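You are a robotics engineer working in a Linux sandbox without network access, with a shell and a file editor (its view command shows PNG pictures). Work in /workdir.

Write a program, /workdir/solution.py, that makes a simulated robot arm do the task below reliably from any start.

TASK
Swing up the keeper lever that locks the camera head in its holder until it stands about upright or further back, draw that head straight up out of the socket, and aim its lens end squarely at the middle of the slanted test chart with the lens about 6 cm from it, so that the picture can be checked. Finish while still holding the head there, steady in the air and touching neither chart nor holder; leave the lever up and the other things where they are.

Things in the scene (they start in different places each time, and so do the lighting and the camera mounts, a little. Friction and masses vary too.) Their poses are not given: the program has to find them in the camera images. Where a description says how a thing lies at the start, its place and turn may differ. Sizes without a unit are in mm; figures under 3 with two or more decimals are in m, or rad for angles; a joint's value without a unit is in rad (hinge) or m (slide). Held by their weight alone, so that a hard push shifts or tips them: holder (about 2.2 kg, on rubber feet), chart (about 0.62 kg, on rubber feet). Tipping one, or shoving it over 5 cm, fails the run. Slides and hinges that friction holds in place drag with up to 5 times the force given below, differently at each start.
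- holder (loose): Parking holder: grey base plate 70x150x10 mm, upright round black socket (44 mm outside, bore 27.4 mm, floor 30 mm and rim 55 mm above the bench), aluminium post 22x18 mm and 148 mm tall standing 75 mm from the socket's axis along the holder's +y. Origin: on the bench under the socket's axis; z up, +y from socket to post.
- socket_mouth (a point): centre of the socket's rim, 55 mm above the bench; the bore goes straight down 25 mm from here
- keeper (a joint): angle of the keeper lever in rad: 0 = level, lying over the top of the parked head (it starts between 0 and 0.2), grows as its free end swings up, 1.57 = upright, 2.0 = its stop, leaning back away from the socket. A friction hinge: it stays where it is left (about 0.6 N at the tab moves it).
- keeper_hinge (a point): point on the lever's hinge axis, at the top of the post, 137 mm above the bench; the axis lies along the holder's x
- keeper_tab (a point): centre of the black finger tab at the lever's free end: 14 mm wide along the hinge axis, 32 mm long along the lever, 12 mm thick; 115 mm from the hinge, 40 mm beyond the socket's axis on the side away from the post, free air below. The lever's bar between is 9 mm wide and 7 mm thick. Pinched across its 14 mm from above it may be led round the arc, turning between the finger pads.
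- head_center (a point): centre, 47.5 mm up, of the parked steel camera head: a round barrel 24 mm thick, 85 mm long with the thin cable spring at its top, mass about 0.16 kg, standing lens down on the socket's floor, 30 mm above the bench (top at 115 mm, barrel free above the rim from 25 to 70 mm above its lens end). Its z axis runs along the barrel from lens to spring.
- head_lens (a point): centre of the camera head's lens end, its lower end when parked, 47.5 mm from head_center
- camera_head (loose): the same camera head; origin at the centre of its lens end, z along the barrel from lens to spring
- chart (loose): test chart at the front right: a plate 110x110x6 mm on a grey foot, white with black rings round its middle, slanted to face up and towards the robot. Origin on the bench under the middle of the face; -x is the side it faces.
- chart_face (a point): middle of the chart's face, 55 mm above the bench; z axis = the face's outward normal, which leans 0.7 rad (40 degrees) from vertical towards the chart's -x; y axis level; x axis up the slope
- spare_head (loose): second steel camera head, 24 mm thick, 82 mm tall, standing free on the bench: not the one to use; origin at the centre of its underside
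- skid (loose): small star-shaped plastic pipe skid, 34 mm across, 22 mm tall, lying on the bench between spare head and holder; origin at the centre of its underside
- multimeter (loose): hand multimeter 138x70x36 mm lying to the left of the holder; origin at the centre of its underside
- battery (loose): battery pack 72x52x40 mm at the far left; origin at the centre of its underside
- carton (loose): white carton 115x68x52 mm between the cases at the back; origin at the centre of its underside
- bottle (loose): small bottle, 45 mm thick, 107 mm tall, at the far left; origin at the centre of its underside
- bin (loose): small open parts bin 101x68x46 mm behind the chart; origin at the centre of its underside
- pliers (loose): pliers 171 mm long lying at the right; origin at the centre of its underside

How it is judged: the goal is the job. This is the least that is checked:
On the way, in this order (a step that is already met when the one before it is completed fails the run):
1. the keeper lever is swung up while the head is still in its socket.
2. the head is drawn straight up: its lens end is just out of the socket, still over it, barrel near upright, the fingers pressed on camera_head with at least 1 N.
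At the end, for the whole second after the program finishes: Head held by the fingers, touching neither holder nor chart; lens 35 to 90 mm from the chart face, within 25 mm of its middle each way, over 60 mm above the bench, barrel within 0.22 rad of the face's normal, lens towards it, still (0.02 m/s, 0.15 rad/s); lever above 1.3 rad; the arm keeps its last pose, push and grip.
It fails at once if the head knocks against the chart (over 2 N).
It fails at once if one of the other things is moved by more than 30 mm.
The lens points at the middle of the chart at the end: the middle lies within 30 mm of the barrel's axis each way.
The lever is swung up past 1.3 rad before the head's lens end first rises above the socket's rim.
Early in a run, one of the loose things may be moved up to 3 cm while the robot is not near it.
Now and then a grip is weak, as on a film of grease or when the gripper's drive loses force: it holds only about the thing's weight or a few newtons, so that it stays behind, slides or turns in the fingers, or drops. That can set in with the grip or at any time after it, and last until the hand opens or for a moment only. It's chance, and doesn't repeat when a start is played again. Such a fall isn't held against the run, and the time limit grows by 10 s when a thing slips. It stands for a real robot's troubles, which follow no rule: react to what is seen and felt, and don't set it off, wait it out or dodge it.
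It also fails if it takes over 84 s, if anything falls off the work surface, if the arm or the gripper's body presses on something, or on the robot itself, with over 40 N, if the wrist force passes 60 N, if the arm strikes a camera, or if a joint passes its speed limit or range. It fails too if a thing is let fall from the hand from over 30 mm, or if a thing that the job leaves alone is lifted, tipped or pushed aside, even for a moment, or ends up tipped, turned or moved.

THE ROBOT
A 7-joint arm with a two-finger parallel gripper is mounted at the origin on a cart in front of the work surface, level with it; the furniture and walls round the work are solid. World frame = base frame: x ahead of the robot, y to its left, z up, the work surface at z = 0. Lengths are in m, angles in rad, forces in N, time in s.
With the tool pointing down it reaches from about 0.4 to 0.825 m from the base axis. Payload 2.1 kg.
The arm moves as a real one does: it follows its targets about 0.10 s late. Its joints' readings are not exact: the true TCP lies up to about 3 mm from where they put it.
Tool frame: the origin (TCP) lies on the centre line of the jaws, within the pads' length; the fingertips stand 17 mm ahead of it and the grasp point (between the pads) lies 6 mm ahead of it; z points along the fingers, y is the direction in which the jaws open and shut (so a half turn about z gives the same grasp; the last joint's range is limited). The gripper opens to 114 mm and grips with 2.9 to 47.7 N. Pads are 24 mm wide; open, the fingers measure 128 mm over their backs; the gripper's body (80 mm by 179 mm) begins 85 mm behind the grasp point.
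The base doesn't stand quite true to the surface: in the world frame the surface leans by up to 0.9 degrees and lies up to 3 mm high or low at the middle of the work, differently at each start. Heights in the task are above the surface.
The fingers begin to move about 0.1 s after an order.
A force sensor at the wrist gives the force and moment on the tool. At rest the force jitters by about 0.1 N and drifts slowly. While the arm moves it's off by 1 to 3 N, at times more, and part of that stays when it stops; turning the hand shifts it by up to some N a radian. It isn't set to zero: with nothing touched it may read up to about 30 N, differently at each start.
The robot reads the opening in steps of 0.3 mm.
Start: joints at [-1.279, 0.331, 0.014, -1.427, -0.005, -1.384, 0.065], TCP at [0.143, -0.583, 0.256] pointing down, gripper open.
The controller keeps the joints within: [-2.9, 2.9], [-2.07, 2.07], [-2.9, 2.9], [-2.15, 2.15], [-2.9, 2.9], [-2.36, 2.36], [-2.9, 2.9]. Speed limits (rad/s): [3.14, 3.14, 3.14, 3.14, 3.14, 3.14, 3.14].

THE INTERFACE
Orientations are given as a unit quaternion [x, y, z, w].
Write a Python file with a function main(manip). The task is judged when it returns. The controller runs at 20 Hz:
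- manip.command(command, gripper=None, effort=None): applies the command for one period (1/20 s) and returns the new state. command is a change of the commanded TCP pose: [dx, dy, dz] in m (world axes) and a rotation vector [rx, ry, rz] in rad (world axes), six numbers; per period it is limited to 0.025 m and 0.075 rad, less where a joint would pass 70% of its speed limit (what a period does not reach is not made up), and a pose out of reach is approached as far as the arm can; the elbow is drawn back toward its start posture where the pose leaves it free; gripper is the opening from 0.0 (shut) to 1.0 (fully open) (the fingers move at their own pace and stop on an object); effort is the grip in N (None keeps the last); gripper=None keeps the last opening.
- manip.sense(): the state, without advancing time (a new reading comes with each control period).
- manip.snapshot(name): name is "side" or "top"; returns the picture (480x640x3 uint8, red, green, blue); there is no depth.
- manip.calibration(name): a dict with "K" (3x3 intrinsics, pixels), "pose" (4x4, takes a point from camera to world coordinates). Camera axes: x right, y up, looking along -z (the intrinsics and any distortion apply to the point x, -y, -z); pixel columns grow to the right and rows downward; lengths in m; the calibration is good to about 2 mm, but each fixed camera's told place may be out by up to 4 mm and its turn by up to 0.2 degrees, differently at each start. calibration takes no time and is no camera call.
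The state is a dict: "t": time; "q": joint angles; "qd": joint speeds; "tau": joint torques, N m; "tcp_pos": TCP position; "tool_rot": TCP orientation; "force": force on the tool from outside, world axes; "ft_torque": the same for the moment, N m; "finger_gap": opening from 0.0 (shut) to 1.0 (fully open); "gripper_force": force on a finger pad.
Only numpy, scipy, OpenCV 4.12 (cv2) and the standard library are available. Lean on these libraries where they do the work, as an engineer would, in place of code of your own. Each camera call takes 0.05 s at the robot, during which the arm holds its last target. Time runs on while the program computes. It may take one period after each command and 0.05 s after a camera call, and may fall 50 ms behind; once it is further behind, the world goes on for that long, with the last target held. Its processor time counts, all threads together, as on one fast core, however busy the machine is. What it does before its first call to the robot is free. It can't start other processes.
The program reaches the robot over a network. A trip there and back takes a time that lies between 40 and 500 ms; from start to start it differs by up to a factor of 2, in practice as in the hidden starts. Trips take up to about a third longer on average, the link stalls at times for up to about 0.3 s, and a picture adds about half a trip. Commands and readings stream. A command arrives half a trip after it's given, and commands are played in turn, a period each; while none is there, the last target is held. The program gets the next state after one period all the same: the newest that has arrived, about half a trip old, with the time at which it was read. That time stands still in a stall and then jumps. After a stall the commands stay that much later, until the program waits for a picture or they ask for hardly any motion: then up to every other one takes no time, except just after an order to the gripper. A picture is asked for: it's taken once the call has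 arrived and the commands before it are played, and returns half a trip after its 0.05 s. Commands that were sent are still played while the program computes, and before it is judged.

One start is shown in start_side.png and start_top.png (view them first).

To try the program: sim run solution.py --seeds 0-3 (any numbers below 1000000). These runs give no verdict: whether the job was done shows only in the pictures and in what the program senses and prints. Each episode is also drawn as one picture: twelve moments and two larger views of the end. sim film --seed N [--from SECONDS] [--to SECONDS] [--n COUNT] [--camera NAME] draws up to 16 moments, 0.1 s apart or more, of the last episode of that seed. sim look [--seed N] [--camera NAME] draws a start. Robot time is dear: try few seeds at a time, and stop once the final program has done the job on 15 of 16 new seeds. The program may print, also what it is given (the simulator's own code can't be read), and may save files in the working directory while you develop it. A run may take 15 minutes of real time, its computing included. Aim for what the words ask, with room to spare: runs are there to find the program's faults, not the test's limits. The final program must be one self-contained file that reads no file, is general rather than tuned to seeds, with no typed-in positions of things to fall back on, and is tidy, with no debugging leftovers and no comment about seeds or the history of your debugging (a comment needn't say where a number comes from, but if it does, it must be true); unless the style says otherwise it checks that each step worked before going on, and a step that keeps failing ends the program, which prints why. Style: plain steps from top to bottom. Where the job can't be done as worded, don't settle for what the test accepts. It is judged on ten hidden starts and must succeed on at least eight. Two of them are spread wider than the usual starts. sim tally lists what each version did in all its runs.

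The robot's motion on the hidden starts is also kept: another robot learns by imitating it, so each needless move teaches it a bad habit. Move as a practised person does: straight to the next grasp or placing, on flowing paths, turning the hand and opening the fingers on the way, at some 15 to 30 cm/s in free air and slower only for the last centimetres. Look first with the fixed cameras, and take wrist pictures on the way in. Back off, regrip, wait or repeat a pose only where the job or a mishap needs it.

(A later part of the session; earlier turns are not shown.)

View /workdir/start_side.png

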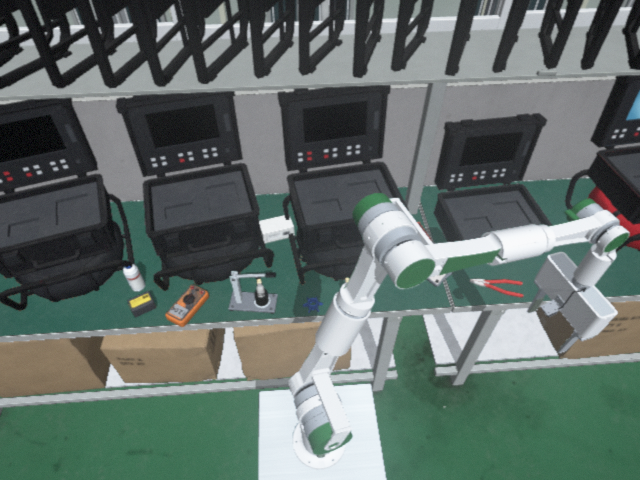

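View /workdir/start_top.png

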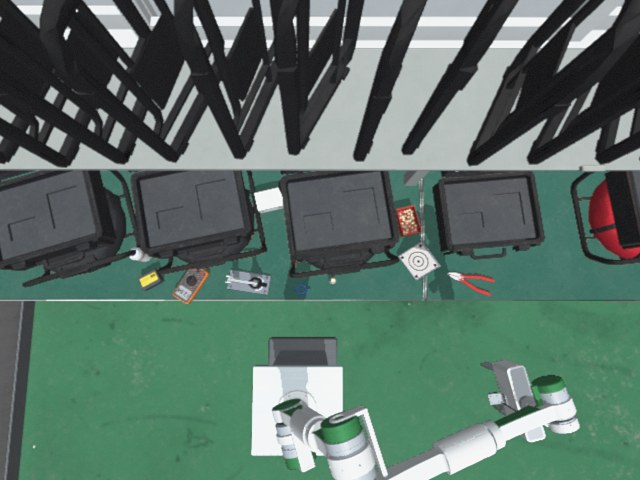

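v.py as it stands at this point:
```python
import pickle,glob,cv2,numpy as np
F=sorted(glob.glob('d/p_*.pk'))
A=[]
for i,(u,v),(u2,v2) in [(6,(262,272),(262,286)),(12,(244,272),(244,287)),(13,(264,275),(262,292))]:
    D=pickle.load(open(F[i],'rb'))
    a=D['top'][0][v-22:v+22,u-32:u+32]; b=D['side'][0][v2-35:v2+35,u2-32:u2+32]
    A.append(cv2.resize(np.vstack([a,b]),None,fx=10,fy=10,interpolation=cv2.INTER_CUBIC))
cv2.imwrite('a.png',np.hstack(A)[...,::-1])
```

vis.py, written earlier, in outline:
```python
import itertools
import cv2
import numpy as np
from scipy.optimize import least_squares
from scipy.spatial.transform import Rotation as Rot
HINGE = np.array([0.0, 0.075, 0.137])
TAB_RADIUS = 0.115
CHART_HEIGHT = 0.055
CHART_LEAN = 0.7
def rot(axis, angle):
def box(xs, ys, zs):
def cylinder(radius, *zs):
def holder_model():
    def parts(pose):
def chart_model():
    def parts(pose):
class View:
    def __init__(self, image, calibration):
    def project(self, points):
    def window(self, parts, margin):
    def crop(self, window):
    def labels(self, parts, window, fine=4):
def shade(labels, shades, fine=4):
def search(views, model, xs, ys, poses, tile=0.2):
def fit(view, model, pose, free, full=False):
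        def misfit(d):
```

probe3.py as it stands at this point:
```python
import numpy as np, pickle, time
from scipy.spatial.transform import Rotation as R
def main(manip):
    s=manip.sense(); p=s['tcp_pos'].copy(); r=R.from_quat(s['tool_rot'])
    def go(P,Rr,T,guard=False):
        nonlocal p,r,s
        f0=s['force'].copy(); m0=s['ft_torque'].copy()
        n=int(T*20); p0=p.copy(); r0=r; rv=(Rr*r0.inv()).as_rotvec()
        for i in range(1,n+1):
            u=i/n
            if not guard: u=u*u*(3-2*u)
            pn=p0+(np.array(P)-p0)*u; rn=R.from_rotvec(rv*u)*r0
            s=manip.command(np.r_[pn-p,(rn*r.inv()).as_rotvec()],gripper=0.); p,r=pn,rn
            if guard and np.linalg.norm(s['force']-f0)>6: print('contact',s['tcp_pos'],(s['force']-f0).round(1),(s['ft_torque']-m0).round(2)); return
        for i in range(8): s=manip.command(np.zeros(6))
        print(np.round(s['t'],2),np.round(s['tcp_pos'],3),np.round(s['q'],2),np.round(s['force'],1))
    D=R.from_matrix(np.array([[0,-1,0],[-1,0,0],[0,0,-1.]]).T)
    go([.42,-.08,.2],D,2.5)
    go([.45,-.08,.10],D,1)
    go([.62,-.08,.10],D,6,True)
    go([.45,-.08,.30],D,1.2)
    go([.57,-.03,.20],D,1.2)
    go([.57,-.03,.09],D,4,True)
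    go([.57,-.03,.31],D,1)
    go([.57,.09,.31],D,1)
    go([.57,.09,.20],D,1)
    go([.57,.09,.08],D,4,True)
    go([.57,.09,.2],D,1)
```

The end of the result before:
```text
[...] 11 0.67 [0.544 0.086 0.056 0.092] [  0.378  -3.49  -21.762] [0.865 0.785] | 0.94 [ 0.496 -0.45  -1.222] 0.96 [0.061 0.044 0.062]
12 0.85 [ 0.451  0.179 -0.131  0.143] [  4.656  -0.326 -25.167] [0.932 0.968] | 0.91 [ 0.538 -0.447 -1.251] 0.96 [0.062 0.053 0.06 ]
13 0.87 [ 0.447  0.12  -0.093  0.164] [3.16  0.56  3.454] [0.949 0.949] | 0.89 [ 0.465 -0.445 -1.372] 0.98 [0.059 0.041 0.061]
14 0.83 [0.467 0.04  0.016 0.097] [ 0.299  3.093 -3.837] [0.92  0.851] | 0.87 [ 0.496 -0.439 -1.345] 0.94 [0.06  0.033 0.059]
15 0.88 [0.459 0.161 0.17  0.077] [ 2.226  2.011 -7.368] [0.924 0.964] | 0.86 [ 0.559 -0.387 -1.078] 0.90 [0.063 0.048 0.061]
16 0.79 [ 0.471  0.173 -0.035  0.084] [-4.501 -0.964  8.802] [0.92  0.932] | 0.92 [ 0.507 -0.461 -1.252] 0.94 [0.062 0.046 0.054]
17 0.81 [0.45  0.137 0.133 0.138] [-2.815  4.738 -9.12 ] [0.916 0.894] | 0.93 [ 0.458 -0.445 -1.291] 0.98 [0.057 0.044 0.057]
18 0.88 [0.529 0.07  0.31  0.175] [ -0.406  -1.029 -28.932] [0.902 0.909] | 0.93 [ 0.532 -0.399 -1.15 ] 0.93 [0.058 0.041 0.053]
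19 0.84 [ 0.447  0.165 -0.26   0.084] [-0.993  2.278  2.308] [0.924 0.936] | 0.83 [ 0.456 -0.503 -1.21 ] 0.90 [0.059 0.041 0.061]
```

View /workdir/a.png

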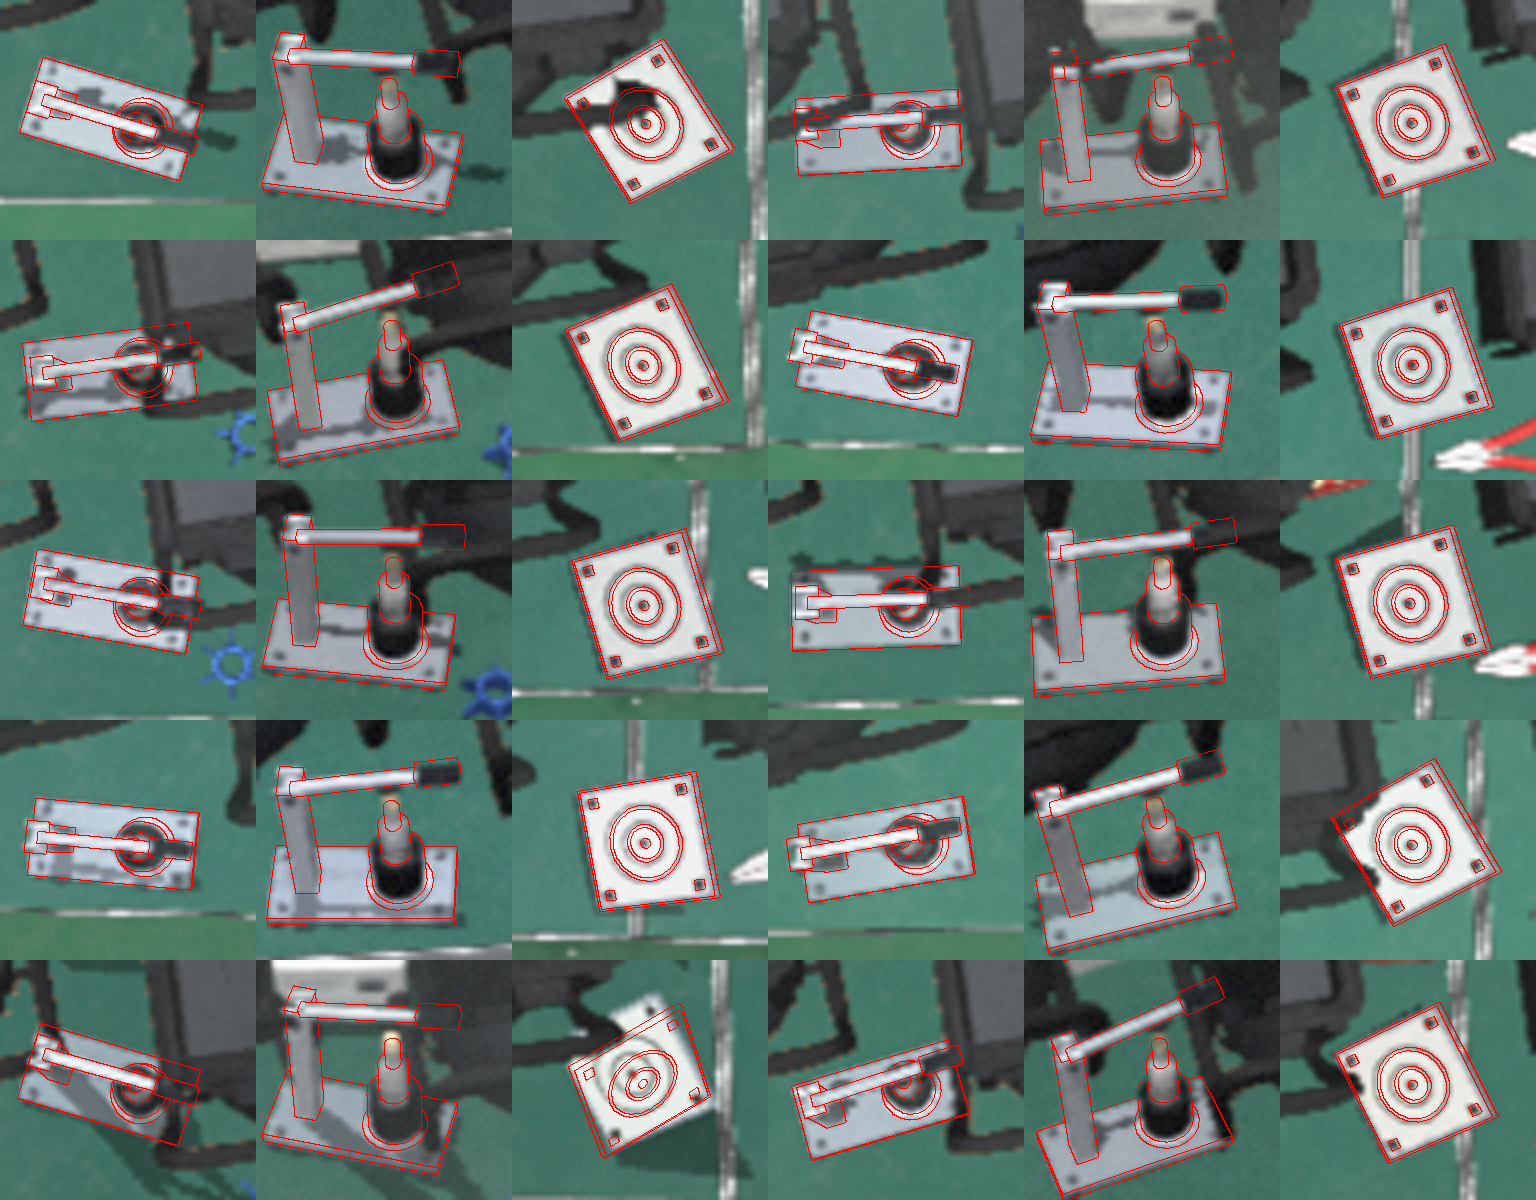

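```bash
cd /workdir; python3 - <<'E'
s=open('probe3.py').read()
s=s[:s.index("    go([.42,-.08,.2],D,2.5)")]
s=s.replace("        print(np.round(s['t'],2),np.round(s['tcp_pos'],3),np.round(s['q'],2),np.round(s['force'],1))","        if guard: print('free',s['tcp_pos'])").replace(">6:",">4.5:")
s+='''    go([.44,-.08,.2],D,2.5)
    def pr(a,b):
        o=np.array([.0036,.0024,-.0045]);a=np.array(a)+o;b=np.array(b)+o
        go(a,D,1); go(b,D,np.linalg.norm(a-b)/.025,True); go(a,D,.6)
    pr([.48,-.08,.14],[.57,-.08,.14])
    pr([.48,0,.14],[.57,0,.14])
    pr([.45,0,.08],[.55,0,.08])
    go([.45,.07,.09],D,.6)
    pr([.51,.06,.08],[.51,-.02,.08])
    pr([.555,.06,.08],[.555,-.02,.08])
    pr([.555,.06,.14],[.555,-.03,.14])
    pr([.53,.13,.08],[.61,.13,.08])
'''
open('probe3.py','w').write(s)
E
sim run probe3.py --seeds 8-8
```

```text
seed 8: ran (43.28 s)
  peaks (forces smoothed over 0.04 s; joint_speed as a share of its limit): {'wrist_N': 15.09, 'joint_speed': 0.29}
  printed:
    contact [ 0.49762576 -0.07660943  0.13550556] [-3.5 -0.2  3. ] [ 0.08  0.75 -0.04]
    contact [0.55808062 0.00461097 0.13513682] [-6.2  1.5  3.1] [ 0.3   1.18 -0.05]
    free [0.55222477 0.00339716 0.07560439]
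    free [ 0.51153919 -0.01821725  0.07560071]
    contact [0.55731743 0.00644166 0.07563757] [-0.4  4.7  1. ] [0.73 0.02 0.03]
    contact [0.55733202 0.00411847 0.13563373] [-0.5  5.1  2.3] [0.97 0.03 0.02]
    free [0.61372291 0.13327163 0.07566595]
seed 8 drawn, picture: /workdir/pics/film_24_8.png
1 run
```

```bash
cd /workdir; cat > mot.py <<'E'
from scipy.interpolate import BSpline
PERIOD = 0.05
FULL_OPENING = 0.114
GRASP_AHEAD = 0.006
LEAN = 0.35
DOWN = Rot.from_matrix([[0, -1, 0], [-1, 0, 0], [0, 0, -1]])
UP = np.array([0, 0, 1.0])
LOG=[];PICS=[]

def curve(*corners):
    n, degree = len(corners), min(2, len(corners) - 1)
    knots = np.r_[[0] * degree, np.linspace(0, 1, n - degree + 1), [1] * degree]
    return BSpline(knots, np.array(corners), degree)(np.linspace(0, 1, 300))

class Arm:
    def __init__(self, manip):
        self.manip = manip
        self.resync(); self.tag=''
    def resync(self):
        self.state = self.manip.sense()
        self.turn = Rot.from_quat(self.state["tool_rot"])
        self.point = self.state["tcp_pos"] + self.turn.apply([0, 0, GRASP_AHEAD])
    @property
    def gap(self):
        return self.state["finger_gap"] * FULL_OPENING
    def step(self, point, turn, opening=None, effort=None):
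        ahead = [0, 0, GRASP_AHEAD]
        shift = point - turn.apply(ahead) - self.point + self.turn.apply(ahead)
        self.state = self.manip.command(np.r_[shift, (turn * self.turn.inv()).as_rotvec()],
                                        None if opening is None else opening / FULL_OPENING, effort)
        self.point, self.turn = point, turn
        LOG.append((self.tag,point,self.state))
    def hold(self, periods, opening=None, effort=None):
        f=[]
        for _ in range(periods):
            self.step(self.point, self.turn, opening, effort); f.append(self.state['force'])
        return np.mean(f[-3:],0)
    def follow(self, path, turn=None, speed=0.28, slow_start=0, slow_end=0, turning=(0, 1), opening=None, stop=None):
        s = np.r_[0, np.cumsum(np.linalg.norm(np.diff(path, axis=0), axis=1) + 1e-9)]
        accel, creep = 0.6, 0.07
        v = np.minimum(speed, np.sqrt(2 * accel * np.minimum(s, s[-1] - s)))
        v = np.minimum(v, np.sqrt(creep ** 2 + 2 * accel * np.maximum(s - slow_start, 0)))
        v = np.minimum(v, np.sqrt(creep ** 2 + 2 * accel * np.maximum(s[-1] - s - slow_end, 0)))
        t = np.r_[0, np.cumsum(2 * np.diff(s) / (v[1:] + v[:-1]))]
        first = self.turn
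        spin = np.zeros(3) if turn is None else (turn * first.inv()).as_rotvec()
        t0, t1 = np.interp(np.array(turning)*s[-1], s, t)
        stretch = max(1, 1.5 * np.linalg.norm(spin) / (1.1 * (t1 - t0)))
        for now in np.linspace(0, t[-1], int(np.ceil(t[-1] * stretch / PERIOD)) + 1)[1:]:
            u = np.clip((now - t0) / (t1 - t0), 0, 1)
            point = np.array([np.interp(now, t, c) for c in path.T])
            self.step(point, Rot.from_rotvec(spin * u * u * (3 - 2 * u)) * first, opening)
            if stop and stop(): return False
        return True

def look(manip,n):
    v=View(manip.snapshot(n), manip.calibration(n)); PICS.append((n,v.image,manip.calibration(n),manip.sense())); return v

def main(manip):
    import pickle,time
    try: run(manip)
    finally: pickle.dump((LOG,PICS),open('d/r_%d.pk'%(time.time()*1000),'wb'))

def run(manip):
    H,C=holder_model(),chart_model()
    t,s=look(manip,'top'),look(manip,'side')
    sc,p=search([t,s],H,(.38,.66),(-.2,.39),[(y,.1) for y in np.arange(-.75,.76,.15)])
    ps,qs=fit(s,H,p,4);pt,qt=fit(t,H,np.r_[p[:3],ps[3]],3)
    p=(ps+pt)/2; print(ps,pt)
    arm=Arm(manip)
    Y=rot('z',p[2]); o=np.r_[p[:2],0]; X=Y.apply([1,0,0]); hand=Y*rot('x',LEAN)*DOWN; back=-hand.apply(UP)
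    tab=lambda a:o+Y.apply(HINGE+TAB_RADIUS*np.array([0,-np.cos(a),np.sin(a)]))
    st=tab(p[3])+(0,-.13,.09)
    arm.tag='go'; arm.follow(curve(arm.point,[.42,-.42,.26],st),hand,opening=.04)
    t=look(manip,'top'); print(fit(t,H,pt,3)); arm.resync()
    arm.tag='in'; arm.follow(curve(arm.point,tab(p[3])+back*.07,tab(p[3])),hand,slow_end=.015)
    arm.tag='wait';f0=arm.hold(10)
    arm.tag='pinch';f=arm.hold(16,0,2.9)
    d=np.sign((f-f0)@X)*(arm.gap-.014)/2;print('pinch',f-f0,arm.gap,d)
    o=o+X*d
    arm.tag='centre'; arm.follow(curve(arm.point,tab(p[3]))); f=arm.hold(12,0,8); print(f-f0,arm.gap)
    arm.tag='arc'; arm.follow(np.array([tab(a) for a in np.linspace(p[3],1.7,200)]),speed=.12,slow_start=.01)
    f=arm.hold(8); print(f-f0,arm.gap)
    arm.tag='open';arm.hold(4,.048,20)
    g=o+UP*.082
    arm.tag='down';arm.follow(curve(arm.point,g+UP*.16+Y.apply([0,-.01,0]),g+back*.06,g),slow_end=.02)
    f0=arm.hold(10)
    arm.tag='grip';f=arm.hold(16,0,25); print('grip',f-f0,arm.gap)
    t,s=look(manip,'top'),look(manip,'side')
    sc2,c=search([t,s],C,(.38,.70),(-.7,-.11),[(y,) for y in np.arange(-2.,-.3,.15)]);ct,qc=fit(t,C,c,3);cs,qs=fit(s,C,c,3);print(sc2,ct,qc,cs,qs)
    c=(ct+cs)/2; n=(rot('z',c[2])*rot('y',-CHART_LEAN)).apply(UP)
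    end=np.r_[c[:2],CHART_HEIGHT]+n*(.06+.052)
    turn=rot('z',c[2]+np.pi/2)*rot('x',LEAN-CHART_LEAN)*DOWN
    arm.tag='carry';arm.follow(curve(g,g+UP*.09,g+UP*.14+(0,-.03,0),end+n*.09,end),turn,slow_start=.03,slow_end=.015,turning=(.2,.9))
    f=arm.hold(10);print(f-f0,arm.gap,arm.state['q'],arm.state['tcp_pos']+turn.apply(UP*.006)-end)
    look(manip,'top'),look(manip,'side')
E
(cat vis.py; echo "np.set_printoptions(precision=4,suppress=True,linewidth=200)"; cat mot.py) > t1.py; sim run t1.py --seeds 6-6;  sim run t1.py --seeds 9-9
cat > lg.py <<'E'
import pickle,glob,sys,numpy as np
np.set_printoptions(precision=1,suppress=True,linewidth=200)
L,P=pickle.load(open(sorted(glob.glob('d/r_*'))[int(sys.argv[1])],'rb'))
f0=None
for i,(tag,p,s) in enumerate(L):
    if tag in sys.argv[3:]:
        if f0 is None: f0=s['force'];m0=s['ft_torque']
        if i%int(sys.argv[2])==0: print(tag,'%.2f'%s['t'],p*1e3,s['tcp_pos']*1e3,s['force']-f0,(s['ft_torque']-m0)*10,'%.1f %.1f'%(s['finger_gap']*114,s['gripper_force']))
E
python3 lg.py -2 2 wait pinch centre arc open grip; python3 lg.py -1 2 wait pinch centre arc open grip
```

```text
seed 6: ran (18.72 s, 0.23 s of it while the program computed)
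  peaks (forces smoothed over 0.04 s; joint_speed as a share of its limit): {'wrist_N': 9.6, 'joint_speed': 0.23}
  printed:
    [ 0.4523  0.1098 -0.0788  0.194 ] [ 0.446   0.1068 -0.068   0.194 ]
    (array([ 0.446 ,  0.1068, -0.068 ,  0.194 ]), np.float64(0.9391774914609916))
    pinch [-0.951   0.2637 -0.4002] 0.014070776818742295 -3.5388409371147136e-05
    [-5.2358 -0.0302  0.7633] 0.014070776818742295
    [-3.1516  0.2871  6.8621] 0.014070776818742295
    grip [-0.7534  0.02    0.6945] 0.023834172978685928
    0.93112415 [ 0.4961 -0.4634 -1.3863] 0.980780420622717 [ 0.4993 -0.4608 -1.3872] 0.9582605476507519
    [-1.0659 -0.3637 -4.8407] 0.023834172978685928 [-0.3032  0.3504 -0.2174 -1.7519 -0.2588 -0.8404  1.0414] [ 0.      0.0005 -0.0002]
seed 6 drawn, picture: /workdir/pics/film_25_6.png
1 run
seed 9: ran (19.31 s, 0.23 s of it while the program computed)
  peaks (forces smoothed over 0.04 s; joint_speed as a share of its limit): {'wrist_N': 7.36, 'joint_speed': 0.25}
  printed:
    [ 0.4484  0.1407 -0.2441  0.1365] [ 0.4578  0.1363 -0.2755  0.1365]
    (array([ 0.458 ,  0.1362, -0.272 ,  0.1365]), np.float64(0.9203996497595266))
    pinch [-0.1002 -0.3672 -0.4304] 0.014070776818742295 -3.5388409371147136e-05
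    [ 1.223  -1.9208 -2.2231] 0.014070776818742295
    [ 2.7405 -2.7623  5.1808] 0.014070776818742295
    grip [0.2893 0.0963 0.4864] 0.023834172978685928
    0.8498765 [ 0.4821 -0.3375 -1.0415] 0.8204467275738982 [ 0.4743 -0.3299 -1.0375] 0.9278281713417328
    [ 1.2359  2.8495 -0.7795] 0.023834172978685928 [-0.0533  0.1278 -0.3054 -2.0273 -0.2679 -0.7389  0.8672] [-0.0004  0.0003 -0.0002]
seed 9 drawn, picture: /workdir/pics/film_26_9.png
1 run
wait 5.16 [446.4  70.5 159.2] [445.6  67.6 174.5] [-0.9  0.8  0.8] [ 0. -0. -0.] 39.9 0.0
wait 5.26 [446.4  70.5 159.2] [445.8  68.9 168.2] [-1.7  1.1  0.1] [ 0.1  0.  -0. ] 39.9 0.0
wait 5.36 [446.4  70.5 159.2] [445.8  69.2 165.3] [-1.2  1.1  0.4] [0.1 0.1 0. ] 39.9 0.0
wait 5.46 [446.4  70.5 159.2] [445.4  68.8 164.5] [-1.3  0.7  1.5] [ 0.1  0.  -0. ] 39.9 0.0
wait 5.56 [446.4  70.5 159.2] [444.8  68.6 163.9] [-1.3  0.1  1.7] [-0. -0.  0.] 39.9 0.0
pinch 5.66 [446.4  70.5 159.2] [444.2  68.5 163.3] [-1.2  0.5  1.2] [ 0.   0.1 -0. ] 39.9 0.0
pinch 5.76 [446.4  70.5 159.2] [444.8  68.5 163.7] [-2.   1.   1.4] [ 0.1 -0.1 -0.1] 39.9 0.0
pinch 5.86 [446.4  70.5 159.2] [445.3  68.6 164.1] [-1.6  0.8  0.9] [-0.  -0.1 -0. ] 39.9 0.0
pinch 5.96 [446.4  70.5 159.2] [445.6  68.6 164.4] [-1.4  0.7  1.1] [-0.1 -0.1 -0.1] 32.7 0.0
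pinch 6.06 [446.4  70.5 159.2] [445.8  68.6 164.5] [-1.5  0.9  0.9] [-0.  -0.1 -0.1] 19.8 0.0
pinch 6.16 [446.4  70.5 159.2] [444.   68.9 164.6] [-1.5  0.7  0.7] [-0.3  0.4  0.5] 14.1 2.9
pinch 6.26 [446.4  70.5 159.2] [444.   68.9 164.6] [-1.9  0.8  1.2] [-0.1  1.   0.7] 14.1 2.9
pinch 6.36 [446.4  70.5 159.2] [444.1  68.9 164.6] [-2.6  0.8  1.5] [0.3 2.8 1.4] 14.1 2.9
centre 6.46 [446.3  70.5 159.2] [444.2  68.9 164.5] [-3.5  0.3  2. ] [0.6 4.4 2.1] 14.1 2.9
centre 6.56 [446.3  70.5 159.2] [444.3  68.9 164.5] [-4.5  0.4  2. ] [0.7 5.8 2.5] 14.1 2.9
centre 6.66 [446.3  70.5 159.2] [444.3  68.8 164.4] [-5.1  0.4  2.1] [0.8 7.1 3.5] 14.1 8.0
centre 6.76 [446.3  70.5 159.2] [444.3  68.8 164.4] [-5.5  0.5  2. ] [1.  8.3 4.1] 14.1 8.0
centre 6.86 [446.3  70.5 159.2] [444.4  68.8 164.3] [-5.8  0.4  2.4] [1.1 9.5 4.5] 14.1 8.0
centre 6.96 [446.3  70.5 159.2] [444.4  68.8 164.3] [-6.5  0.5  2.6] [ 1.2 10.6  4.9] 14.1 8.0
arc 7.06 [446.3  70.7 160. ] [444.5  68.8 164.3] [-6.6  0.5  2.6] [ 1.3 11.   5.1] 14.1 8.0
arc 7.16 [446.4  71.9 165.3] [444.5  68.8 164.3] [-6.7  0.5  2.4] [ 1.3 11.1  5.1] 14.1 8.0
arc 7.26 [446.6  74.  172.5] [444.5  68.8 164.3] [-7.   0.4  2.3] [ 1.4 11.3  5.2] 14.1 8.0
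arc 7.36 [446.9  78.1 183.2] [444.5  68.9 164.7] [-6.6  0.4  0.8] [-1.  10.2  4.8] 14.1 8.0
arc 7.46 [447.3  83.4 193.8] [444.6  69.5 168.1] [-6.3 -0.6 -1.5] [-4.1  8.9  4.6] 14.1 8.0
arc 7.56 [447.7  89.7 203.8] [445.2  71.3 176.4] [-6.3 -1.3 -2.3] [-3.4  8.6  4.4] 14.1 8.0
arc 7.66 [448.3  97.  213. ] [446.3  74.8 187.7] [-5.1  0.8 -1. ] [-3.2  8.5  4.4] 14.1 8.0
arc 7.76 [448.9 105.3 221.5] [447.1  79.7 199.2] [-4.4 -0.8 -1. ] [-3.5  8.2  4.2] 14.4 8.0
arc 7.86 [449.6 114.4 229.1] [447.8  85.6 209.6] [-5.3 -0.6 -0.4] [-4.8  8.4  4.2] 14.4 8.0
arc 7.96 [450.3 124.2 235.7] [448.8  92.3 219.2] [-4.8 -1.9 -0.3] [-4.5  8.   3.9] 14.4 7.9
arc 8.06 [451.  134.6 241.2] [449.5 100.2 228. ] [-5.4 -3.8  1.1] [-7.2  8.9  4. ] 14.4 8.0
arc 8.16 [451.9 145.6 245.7] [450.5 109.  236.1] [-5.9 -3.6  4.1] [-7.4  9.2  3.8] 14.4 8.0
arc 8.26 [452.7 156.9 249. ] [451.6 118.6 243.3] [-4.9 -3.7  3.1] [-7.3  9.5  3.8] 14.4 8.0
arc 8.36 [453.5 168.6 251.1] [452.8 129.1 249.6] [-6.2 -5.   7.3] [-6.5  9.7  3.8] 14.4 8.0
arc 8.46 [454.4 180.3 252. ] [454.  140.5 254.9] [-7.1 -3.8  8.4] [-5.2  9.9  3.9] 14.4 8.0
arc 8.56 [455.2 191.3 251.7] [454.5 152.8 259. ] [-5.4 -2.1  8.9] [-3.1  9.7  3.6] 14.4 8.0
arc 8.66 [455.6 197.1 251.1] [454.9 165.7 261.8] [-5.9 -2.5  7.7] [-1.8  9.3  3.5] 14.4 8.0
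arc 8.76 [455.7 197.9 251. ] [455.6 178.6 263.2] [-6.  -1.8  8.1] [-0.4  9.1  3.4] 14.4 8.0
arc 8.86 [455.7 197.9 251. ] [455.4 191.7 263.1] [-5.8 -0.9  6.1] [-0.   8.5  3.1] 14.1 8.0
arc 8.96 [455.7 197.9 251. ] [455.1 202.1 262.1] [-4.   0.8  6.6] [2.4 6.  1.9] 14.1 8.0
arc 9.06 [455.7 197.9 251. ] [455.3 203.  261.9] [-4.7  0.4  8.6] [3.8 7.2 2.4] 14.1 8.0
open 9.16 [455.7 197.9 251. ] [455.3 203.  261.9] [-4.8  0.5  8.5] [4.1 7.6 2.7] 14.1 8.0
open 9.26 [455.7 197.9 251. ] [455.4 203.  261.9] [-5.   0.6  8.4] [4.2 7.7 2.7] 14.1 8.0
grip 11.46 [449.1 108.3  82. ] [449.  106.3  87.7] [-1.3  0.5  1.4] [ 0.1 -0.  -0.1] 48.0 0.0
grip 11.56 [449.1 108.3  82. ] [449.  106.3  87.6] [-1.2  0.5  1.5] [ 0.1 -0.1 -0.2] 48.0 0.0
grip 11.66 [449.1 108.3  82. ] [449.  106.3  87.6] [-1.   0.4  1.2] [-0.  -0.  -0.2] 48.0 0.0
grip 11.76 [449.1 108.3  82. ] [448.9 106.3  87.6] [-1.2  0.8  1.2] [ 0.  -0.1 -0.1] 40.5 0.0
grip 11.86 [449.1 108.3  82. ] [448.3 106.5  87.6] [-0.8  0.1  2.1] [0.  0.6 0.3] 27.9 0.3
grip 11.96 [449.1 108.3  82. ] [446.9 106.7  87.7] [-1.6  0.3  0.8] [-0.2  0.4  0.1] 23.8 24.9
grip 12.06 [449.1 108.3  82. ] [446.9 106.7  87.7] [-1.9  0.6  1.8] [0.1 0.4 0.1] 23.8 24.9
grip 12.16 [449.1 108.3  82. ] [446.9 106.7  87.6] [-1.8  0.5  1.8] [0.2 0.4 0.1] 23.8 24.9
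wait 5.47 [443.1 100.8 152.6] [439.1  97.9 171.9] [-0.9 -1.2  0.1] [-0.3  0.   0. ] 39.9 0.0
wait 5.57 [443.1 100.8 152.6] [440.6  98.9 165.1] [-1.1 -0.9  0.9] [-0.3 -0.1  0. ] 39.9 0.0
wait 5.67 [443.1 100.8 152.6] [441.2  99.5 159.9] [-1.2 -1.1  0.1] [-0.4  0.1  0. ] 39.9 0.0
wait 5.77 [443.1 100.8 152.6] [441.5  99.4 158.2] [-0.7 -0.7  0.5] [-0.4  0.  -0. ] 39.9 0.0
wait 5.87 [443.1 100.8 152.6] [441.   98.8 157.4] [-1.  -0.5  0.1] [-0.3  0.1  0. ] 39.9 0.0
pinch 5.97 [443.1 100.8 152.6] [440.4  97.9 156.8] [-1.3 -0.1 -0. ] [-0.3  0.1  0.2] 39.9 0.0
pinch 6.07 [443.1 100.8 152.6] [440.7  96.8 156.8] [-0.9 -1.  -0. ] [-0.5  0.3  0.1] 39.9 0.0
pinch 6.17 [443.1 100.8 152.6] [441.6  96.1 157.3] [-0.7 -1.2 -0. ] [-0.7 -0.1 -0. ] 39.9 0.0
pinch 6.27 [443.1 100.8 152.6] [441.9  97.3 157.7] [-0.8 -0.7  0. ] [-0.2  0.1 -0. ] 38.5 0.0
pinch 6.37 [443.1 100.8 152.6] [442.1  98.  157.9] [-1.  -0.9 -0.2] [-0.3  0.1 -0. ] 27.6 0.0
pinch 6.47 [443.1 100.8 152.6] [442.9  98.2 158. ] [-0.9 -1.  -0.7] [-1.6 -0.7 -0.4] 14.4 0.6
pinch 6.57 [443.1 100.8 152.6] [443.1  98.2 158. ] [-0.9 -0.7 -0.2] [-1.4 -0.2 -0.2] 14.1 2.9
pinch 6.67 [443.1 100.8 152.6] [443.1  98.2 158. ] [-1.1 -1.2 -0.1] [-2.  -0.1 -0.2] 14.1 2.9
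centre 6.77 [443.1 100.9 152.6] [443.1  98.2 158. ] [-0.9 -1.6 -0.2] [-2.4 -0.1 -0.2] 14.1 2.9
centre 6.87 [443.1 100.9 152.6] [443.1  98.2 158. ] [-1.  -1.8 -0.4] [-2.9  0.1 -0.2] 14.1 2.9
centre 6.97 [443.1 100.9 152.6] [443.1  98.2 158. ] [-0.8 -2.  -0.6] [-3.4 -0.3 -0.4] 14.1 2.9
centre 7.07 [443.1 100.9 152.6] [443.   98.3 158. ] [-0.4 -2.1 -1.3] [-4.  -1.1 -0.7] 14.1 8.0
centre 7.17 [443.1 100.9 152.6] [443.   98.3 158. ] [-0.  -2.3 -1.7] [-4.7 -1.9 -1.1] 14.1 8.0
centre 7.27 [443.1 100.9 152.6] [443.   98.3 158.1] [ 0.3 -2.6 -2.1] [-5.2 -2.5 -1.3] 14.1 8.0
arc 7.37 [443.1 101.  153.5] [442.9  98.3 158.1] [ 0.6 -3.  -2.2] [-5.8 -3.1 -1.6] 14.1 8.0
arc 7.47 [443.3 101.8 158.9] [442.9  98.3 158.2] [ 0.9 -2.9 -2.2] [-6.4 -3.6 -1.9] 14.1 8.0
arc 7.57 [443.8 103.5 166.3] [442.9  98.3 158.2] [ 1.2 -3.  -2.2] [-6.9 -4.1 -2.1] 14.1 8.0
arc 7.67 [444.6 106.8 177.2] [442.9  98.4 158.4] [ 1.5 -3.2 -2.7] [-7.7 -4.7 -2.4] 14.1 8.0
arc 7.77 [445.9 111.4 188.1] [442.8  98.8 160.3] [ 2.2 -3.1 -3.1] [-9.1 -5.6 -2.7] 14.1 8.0
arc 7.87 [447.4 117.  198.5] [443.2 100.1 166.3] [ 2.2 -3.3 -4.8] [-9.  -6.1 -2.9] 14.1 8.0
arc 7.97 [449.1 123.7 208.2] [443.7 102.8 175.9] [ 2.9 -3.5 -3.1] [-8.5 -6.2 -3. ] 14.1 8.0
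arc 8.07 [451.1 131.2 217.1] [444.7 107.  187.3] [ 3.8 -2.7 -2.4] [-7.4 -6.2 -2.9] 14.1 8.0
arc 8.17 [453.4 139.6 225.2] [445.8 112.1 198.2] [ 2.2 -2.2 -3. ] [-5.6 -6.5 -2.8] 14.1 8.0
arc 8.27 [455.8 148.8 232.3] [447.2 117.9 208.2] [ 3.8 -3.  -3.2] [-6.2 -6.2 -2.8] 14.1 8.0
arc 8.37 [458.4 158.6 238.5] [449.  124.7 217.6] [ 1.9 -3.2 -3. ] [-6.8 -5.8 -2.7] 14.1 8.0
arc 8.47 [461.2 169.  243.5] [451.2 132.2 226.2] [ 1.5 -3.4 -1.9] [-7.7 -5.4 -2.6] 14.1 8.0
arc 8.57 [464.1 179.9 247.4] [453.7 140.6 234. ] [ 1.2 -4.3 -1. ] [-8.6 -5.  -2.4] 14.1 8.0
arc 8.67 [467.  191.1 250.1] [456.2 150.2 241.4] [ 1.8 -4.  -1.4] [-8.3 -4.8 -2.3] 14.1 8.0
arc 8.77 [470.1 202.5 251.7] [458.8 160.7 247.8] [ 0.5 -3.6  0.1] [-8.4 -4.6 -2.2] 14.1 8.0
arc 8.87 [473.1 213.9 252. ] [462.  171.  252.6] [ 2.1 -5.8  0.8] [-8.7 -4.2 -2. ] 14.1 8.0
arc 8.97 [475.4 222.4 251.4] [465.3 182.1 256.4] [ 0.7 -5.1  2.2] [-7.9 -4.6 -2.1] 14.1 8.0
arc 9.07 [476.1 225.3 251. ] [468.5 193.6 259. ] [ 0.4 -5.3  3.4] [-6.8 -5.  -2.2] 14.1 8.0
arc 9.17 [476.1 225.3 251. ] [471.9 205.6 260.4] [ 1.7 -3.4  5.5] [-5.2 -5.5 -2.2] 14.1 8.0
arc 9.27 [476.1 225.3 251. ] [474.7 217.  260.5] [ 1.  -4.1  6.1] [-3.5 -6.3 -2.3] 14.1 8.0
arc 9.37 [476.1 225.3 251. ] [476.1 223.7 260. ] [ 2.3 -3.1  5.5] [-3.2 -6.7 -2.4] 14.1 8.0
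arc 9.47 [476.1 225.3 251. ] [476.1 226.6 259.9] [ 2.1 -3.9  5.4] [-2.9 -7.1 -2.5] 14.1 8.0
open 9.57 [476.1 225.3 251. ] [476.2 226.7 259.8] [ 2.3 -4.   5.9] [-3.1 -7.  -2.6] 14.1 8.0
open 9.67 [476.1 225.3 251. ] [476.2 226.7 259.8] [ 2.2 -3.8  5.7] [-2.8 -7.  -2.5] 14.1 8.0
grip 11.77 [453.1 138.5  82. ] [452.3 136.5  87.6] [-1.3 -1.   0.1] [-0.2  0.1 -0. ] 48.0 0.0
grip 11.87 [453.1 138.5  82. ] [452.3 136.5  87.6] [-1.3 -1.1  0.4] [-0.3  0.  -0. ] 48.0 0.0
grip 11.97 [453.1 138.5  82. ] [452.3 136.5  87.6] [-1.2 -1.2  0.1] [-0.2  0.1 -0.1] 48.0 0.0
grip 12.07 [453.1 138.5  82. ] [452.3 136.5  87.6] [-1.3 -1.1  0. ] [-0.3  0.1 -0. ] 48.0 0.0
grip 12.17 [453.1 138.5  82. ] [452.3 136.5  87.6] [-1.3 -1.1 -0. ] [-0.3  0.1 -0.1] 41.6 0.0
grip 12.27 [453.1 138.5  82. ] [452.3 136.5  87.6] [-1.2 -1.1  0.1] [-0.3  0.1 -0.1] 29.0 0.0
grip 12.37 [453.1 138.5  82. ] [452.7 136.4  87.5] [-0.9 -0.9  0.5] [ 0.1 -0.3 -0.1] 23.8 25.0
grip 12.47 [453.1 138.5  82. ] [452.7 136.4  87.5] [-1.2 -0.9  0.4] [-0.2 -0.4 -0.2] 23.8 25.0
```

View /workdir/pics/film_25_6.png

```bash
cd /workdir; cat > v.py <<'E'
import pickle,glob,cv2,numpy as np
A=[]
for f in sorted(glob.glob('d/r_*'))[-2:]:
    L,P=pickle.load(open(f,'rb'))
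    z=lambda im,u,v,k=4:cv2.resize(im[v-60:v+60,u-60:u+60],None,fx=k,fy=k,interpolation=cv2.INTER_CUBIC)
    A.append(np.hstack([z(P[2][1],290,270),z(P[3][1],270,270),z(P[5][1],410,270),z(P[6][1],415,250)]))
cv2.imwrite('a.png',np.vstack(A)[...,::-1])
E
python3 v.py; sim film --seed 6 --from 7 --to 14 --n 12 --camera top
```

View /workdir/a.png

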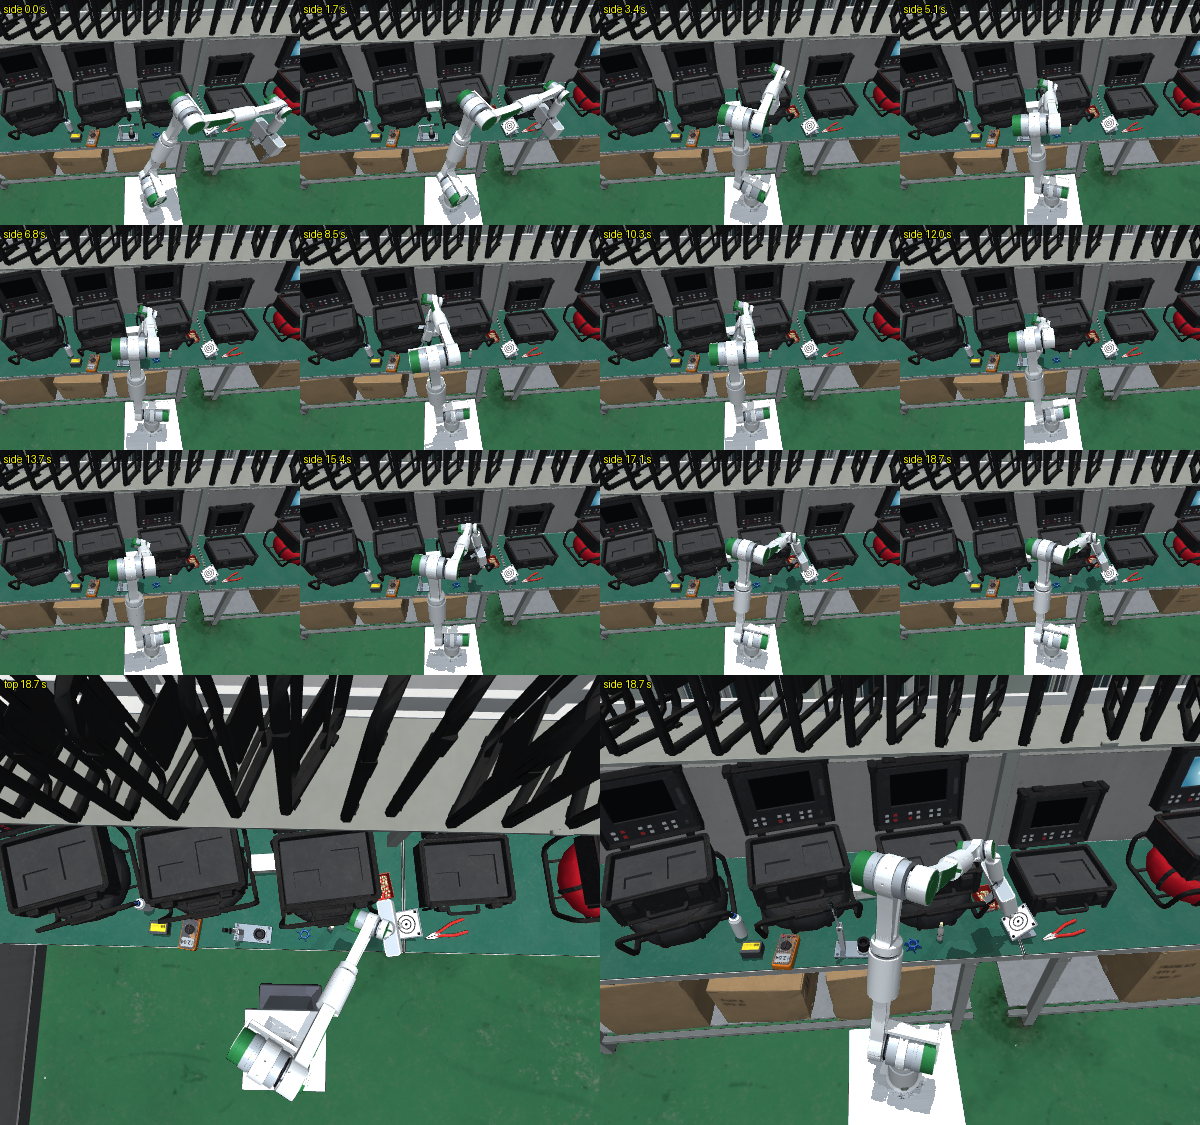

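```text
picture: /workdir/pics/part_0_6.png
```

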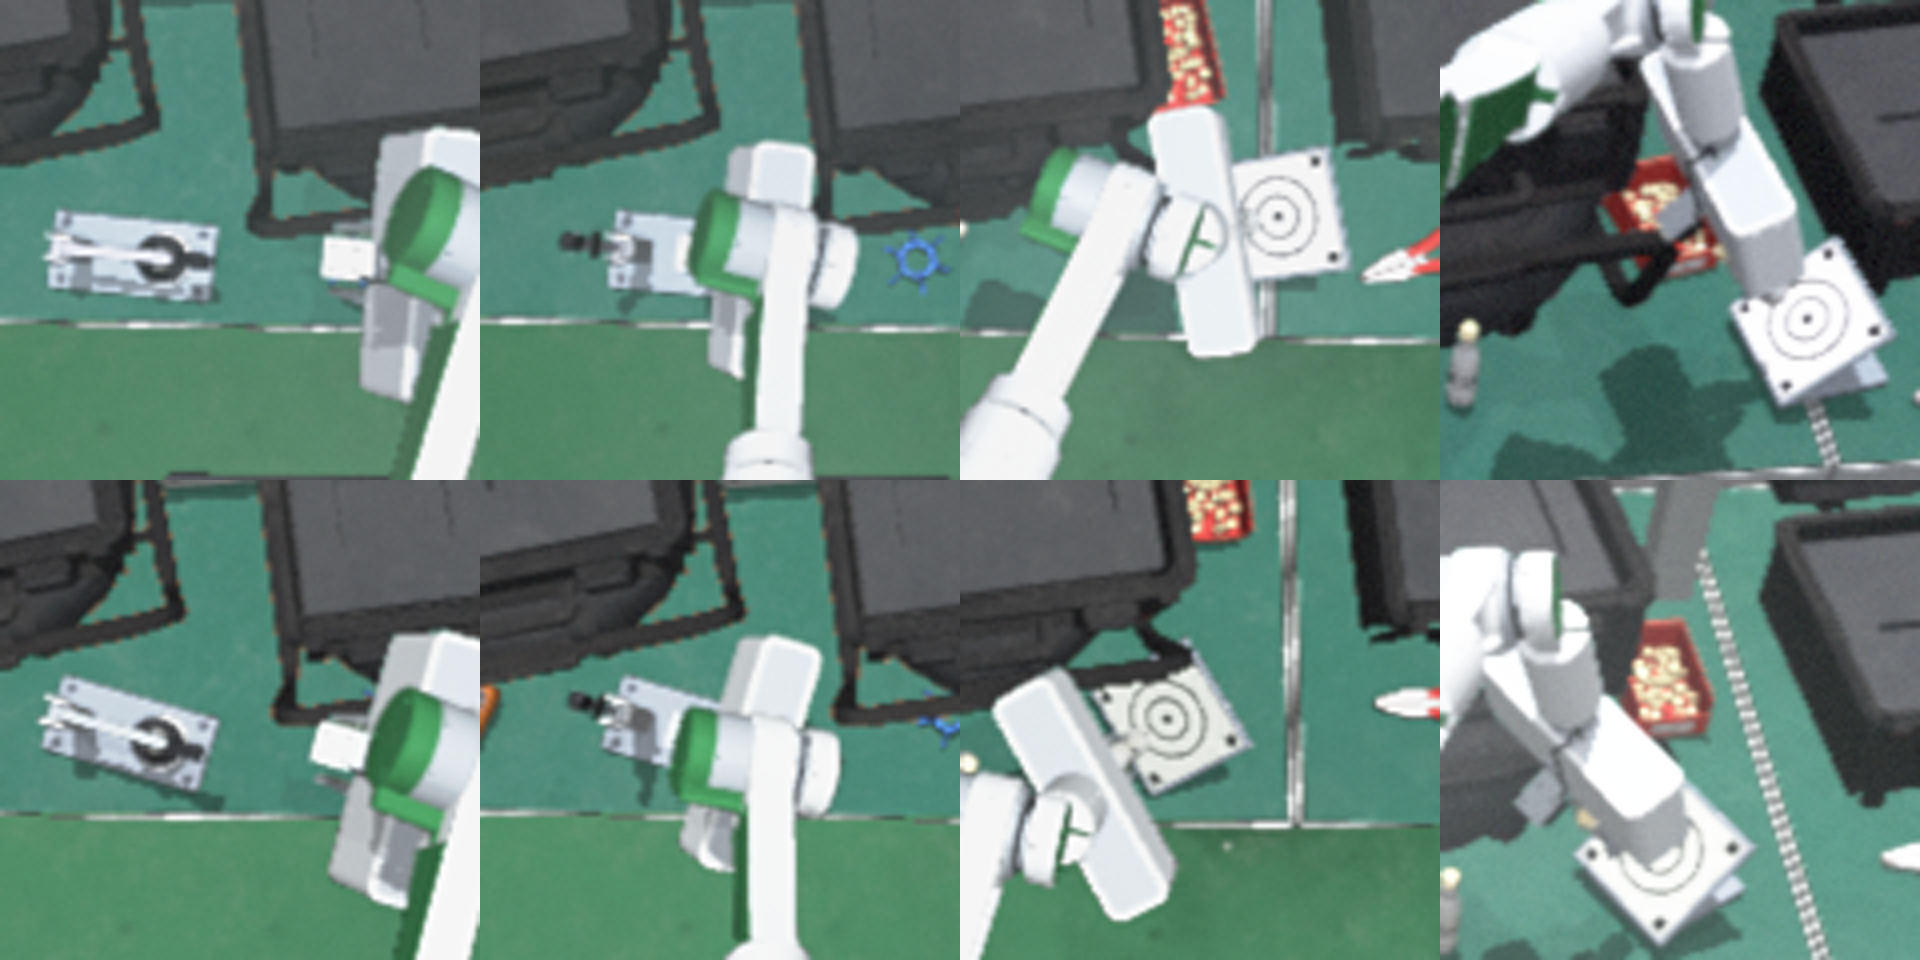

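```bash
cd /workdir; cat > cal.py <<'E'
import pickle,glob,vis
from vis import *
F=sorted(glob.glob('d/p_*.pk'));O=pickle.load(open('d/fit.pk','rb'))
V=[[View(D[n][0],D['c'+n]) for n in('top','side')] for D in (pickle.load(open(f,'rb')) for f in F)]
def ch():
    H=holder_model();return sum(fit(V[i][0],H,O[i][1],3,True)[2]+fit(V[i][1],H,O[i][0],4,True)[2] for i in (0,2,5,6,8,9,12,13,15,16,17,19))
def cc():
    C=chart_model();return sum(fit(V[i][0],C,O[i][2],3,True)[2] for i in (1,2,3,5,6,7,8,9,12,13))
for k,f in [(k,ch) for k in('py','pz','fr','bz','ch','be')]+[(k,cc) for k in('r1','r2','dot')]:
    v0=G[k];r=[]
    for d in(-.004,-.002,0,.002,.004): G[k]=v0+d;r.append(f())
    G[k]=v0+(np.argmin(r)-2)*.002;print(k,G[k],np.round(np.array(r)/min(r),3))
H=holder_model();print(np.mean([fit(V[i][1],H,O[i][0],4,True)[3] for i in range(20)],0).round(),np.mean([fit(V[i][0],H,O[i][1],3,True)[3] for i in range(20)],0).round())
print(np.round([fit(V[i][1],H,O[i][0],4)[0][3] for i in range(20)],2))
E
OMP_NUM_THREADS=1 python3 cal.py
```

```text
py 0.03 [1.15  1.052 1.    1.021 1.091]
pz 0.008 [1.    1.017 1.043 1.078 1.117]
fr 0.025 [1.024 1.    1.001 1.01  1.016]
bz 0.088 [1.    1.002 1.002 1.005 1.006]
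ch 0.011 [1.015 1.    1.001 1.021 1.049]
be 0.101 [1.045 1.023 1.004 1.    1.015]
r1 0.019 [1.333 1.267 1.169 1.053 1.   ]
r2 0.034 [1.401 1.272 1.082 1.    1.173]
dot 0.042 [1.561 1.272 1.    1.043 1.276]
[ 65.  90. 160. 224.  38. 125. 132. 121. 190. 185.  45.] [ 68. 121. 172. 237.  64. 107. 118. 111. 196. 213.  59.]
[0.1  0.22 0.19 0.13 0.04 0.2  0.17 0.16 0.16 0.15 0.18 0.08 0.13 0.16
 0.07 0.08 0.06 0.12 0.17 0.06]
```

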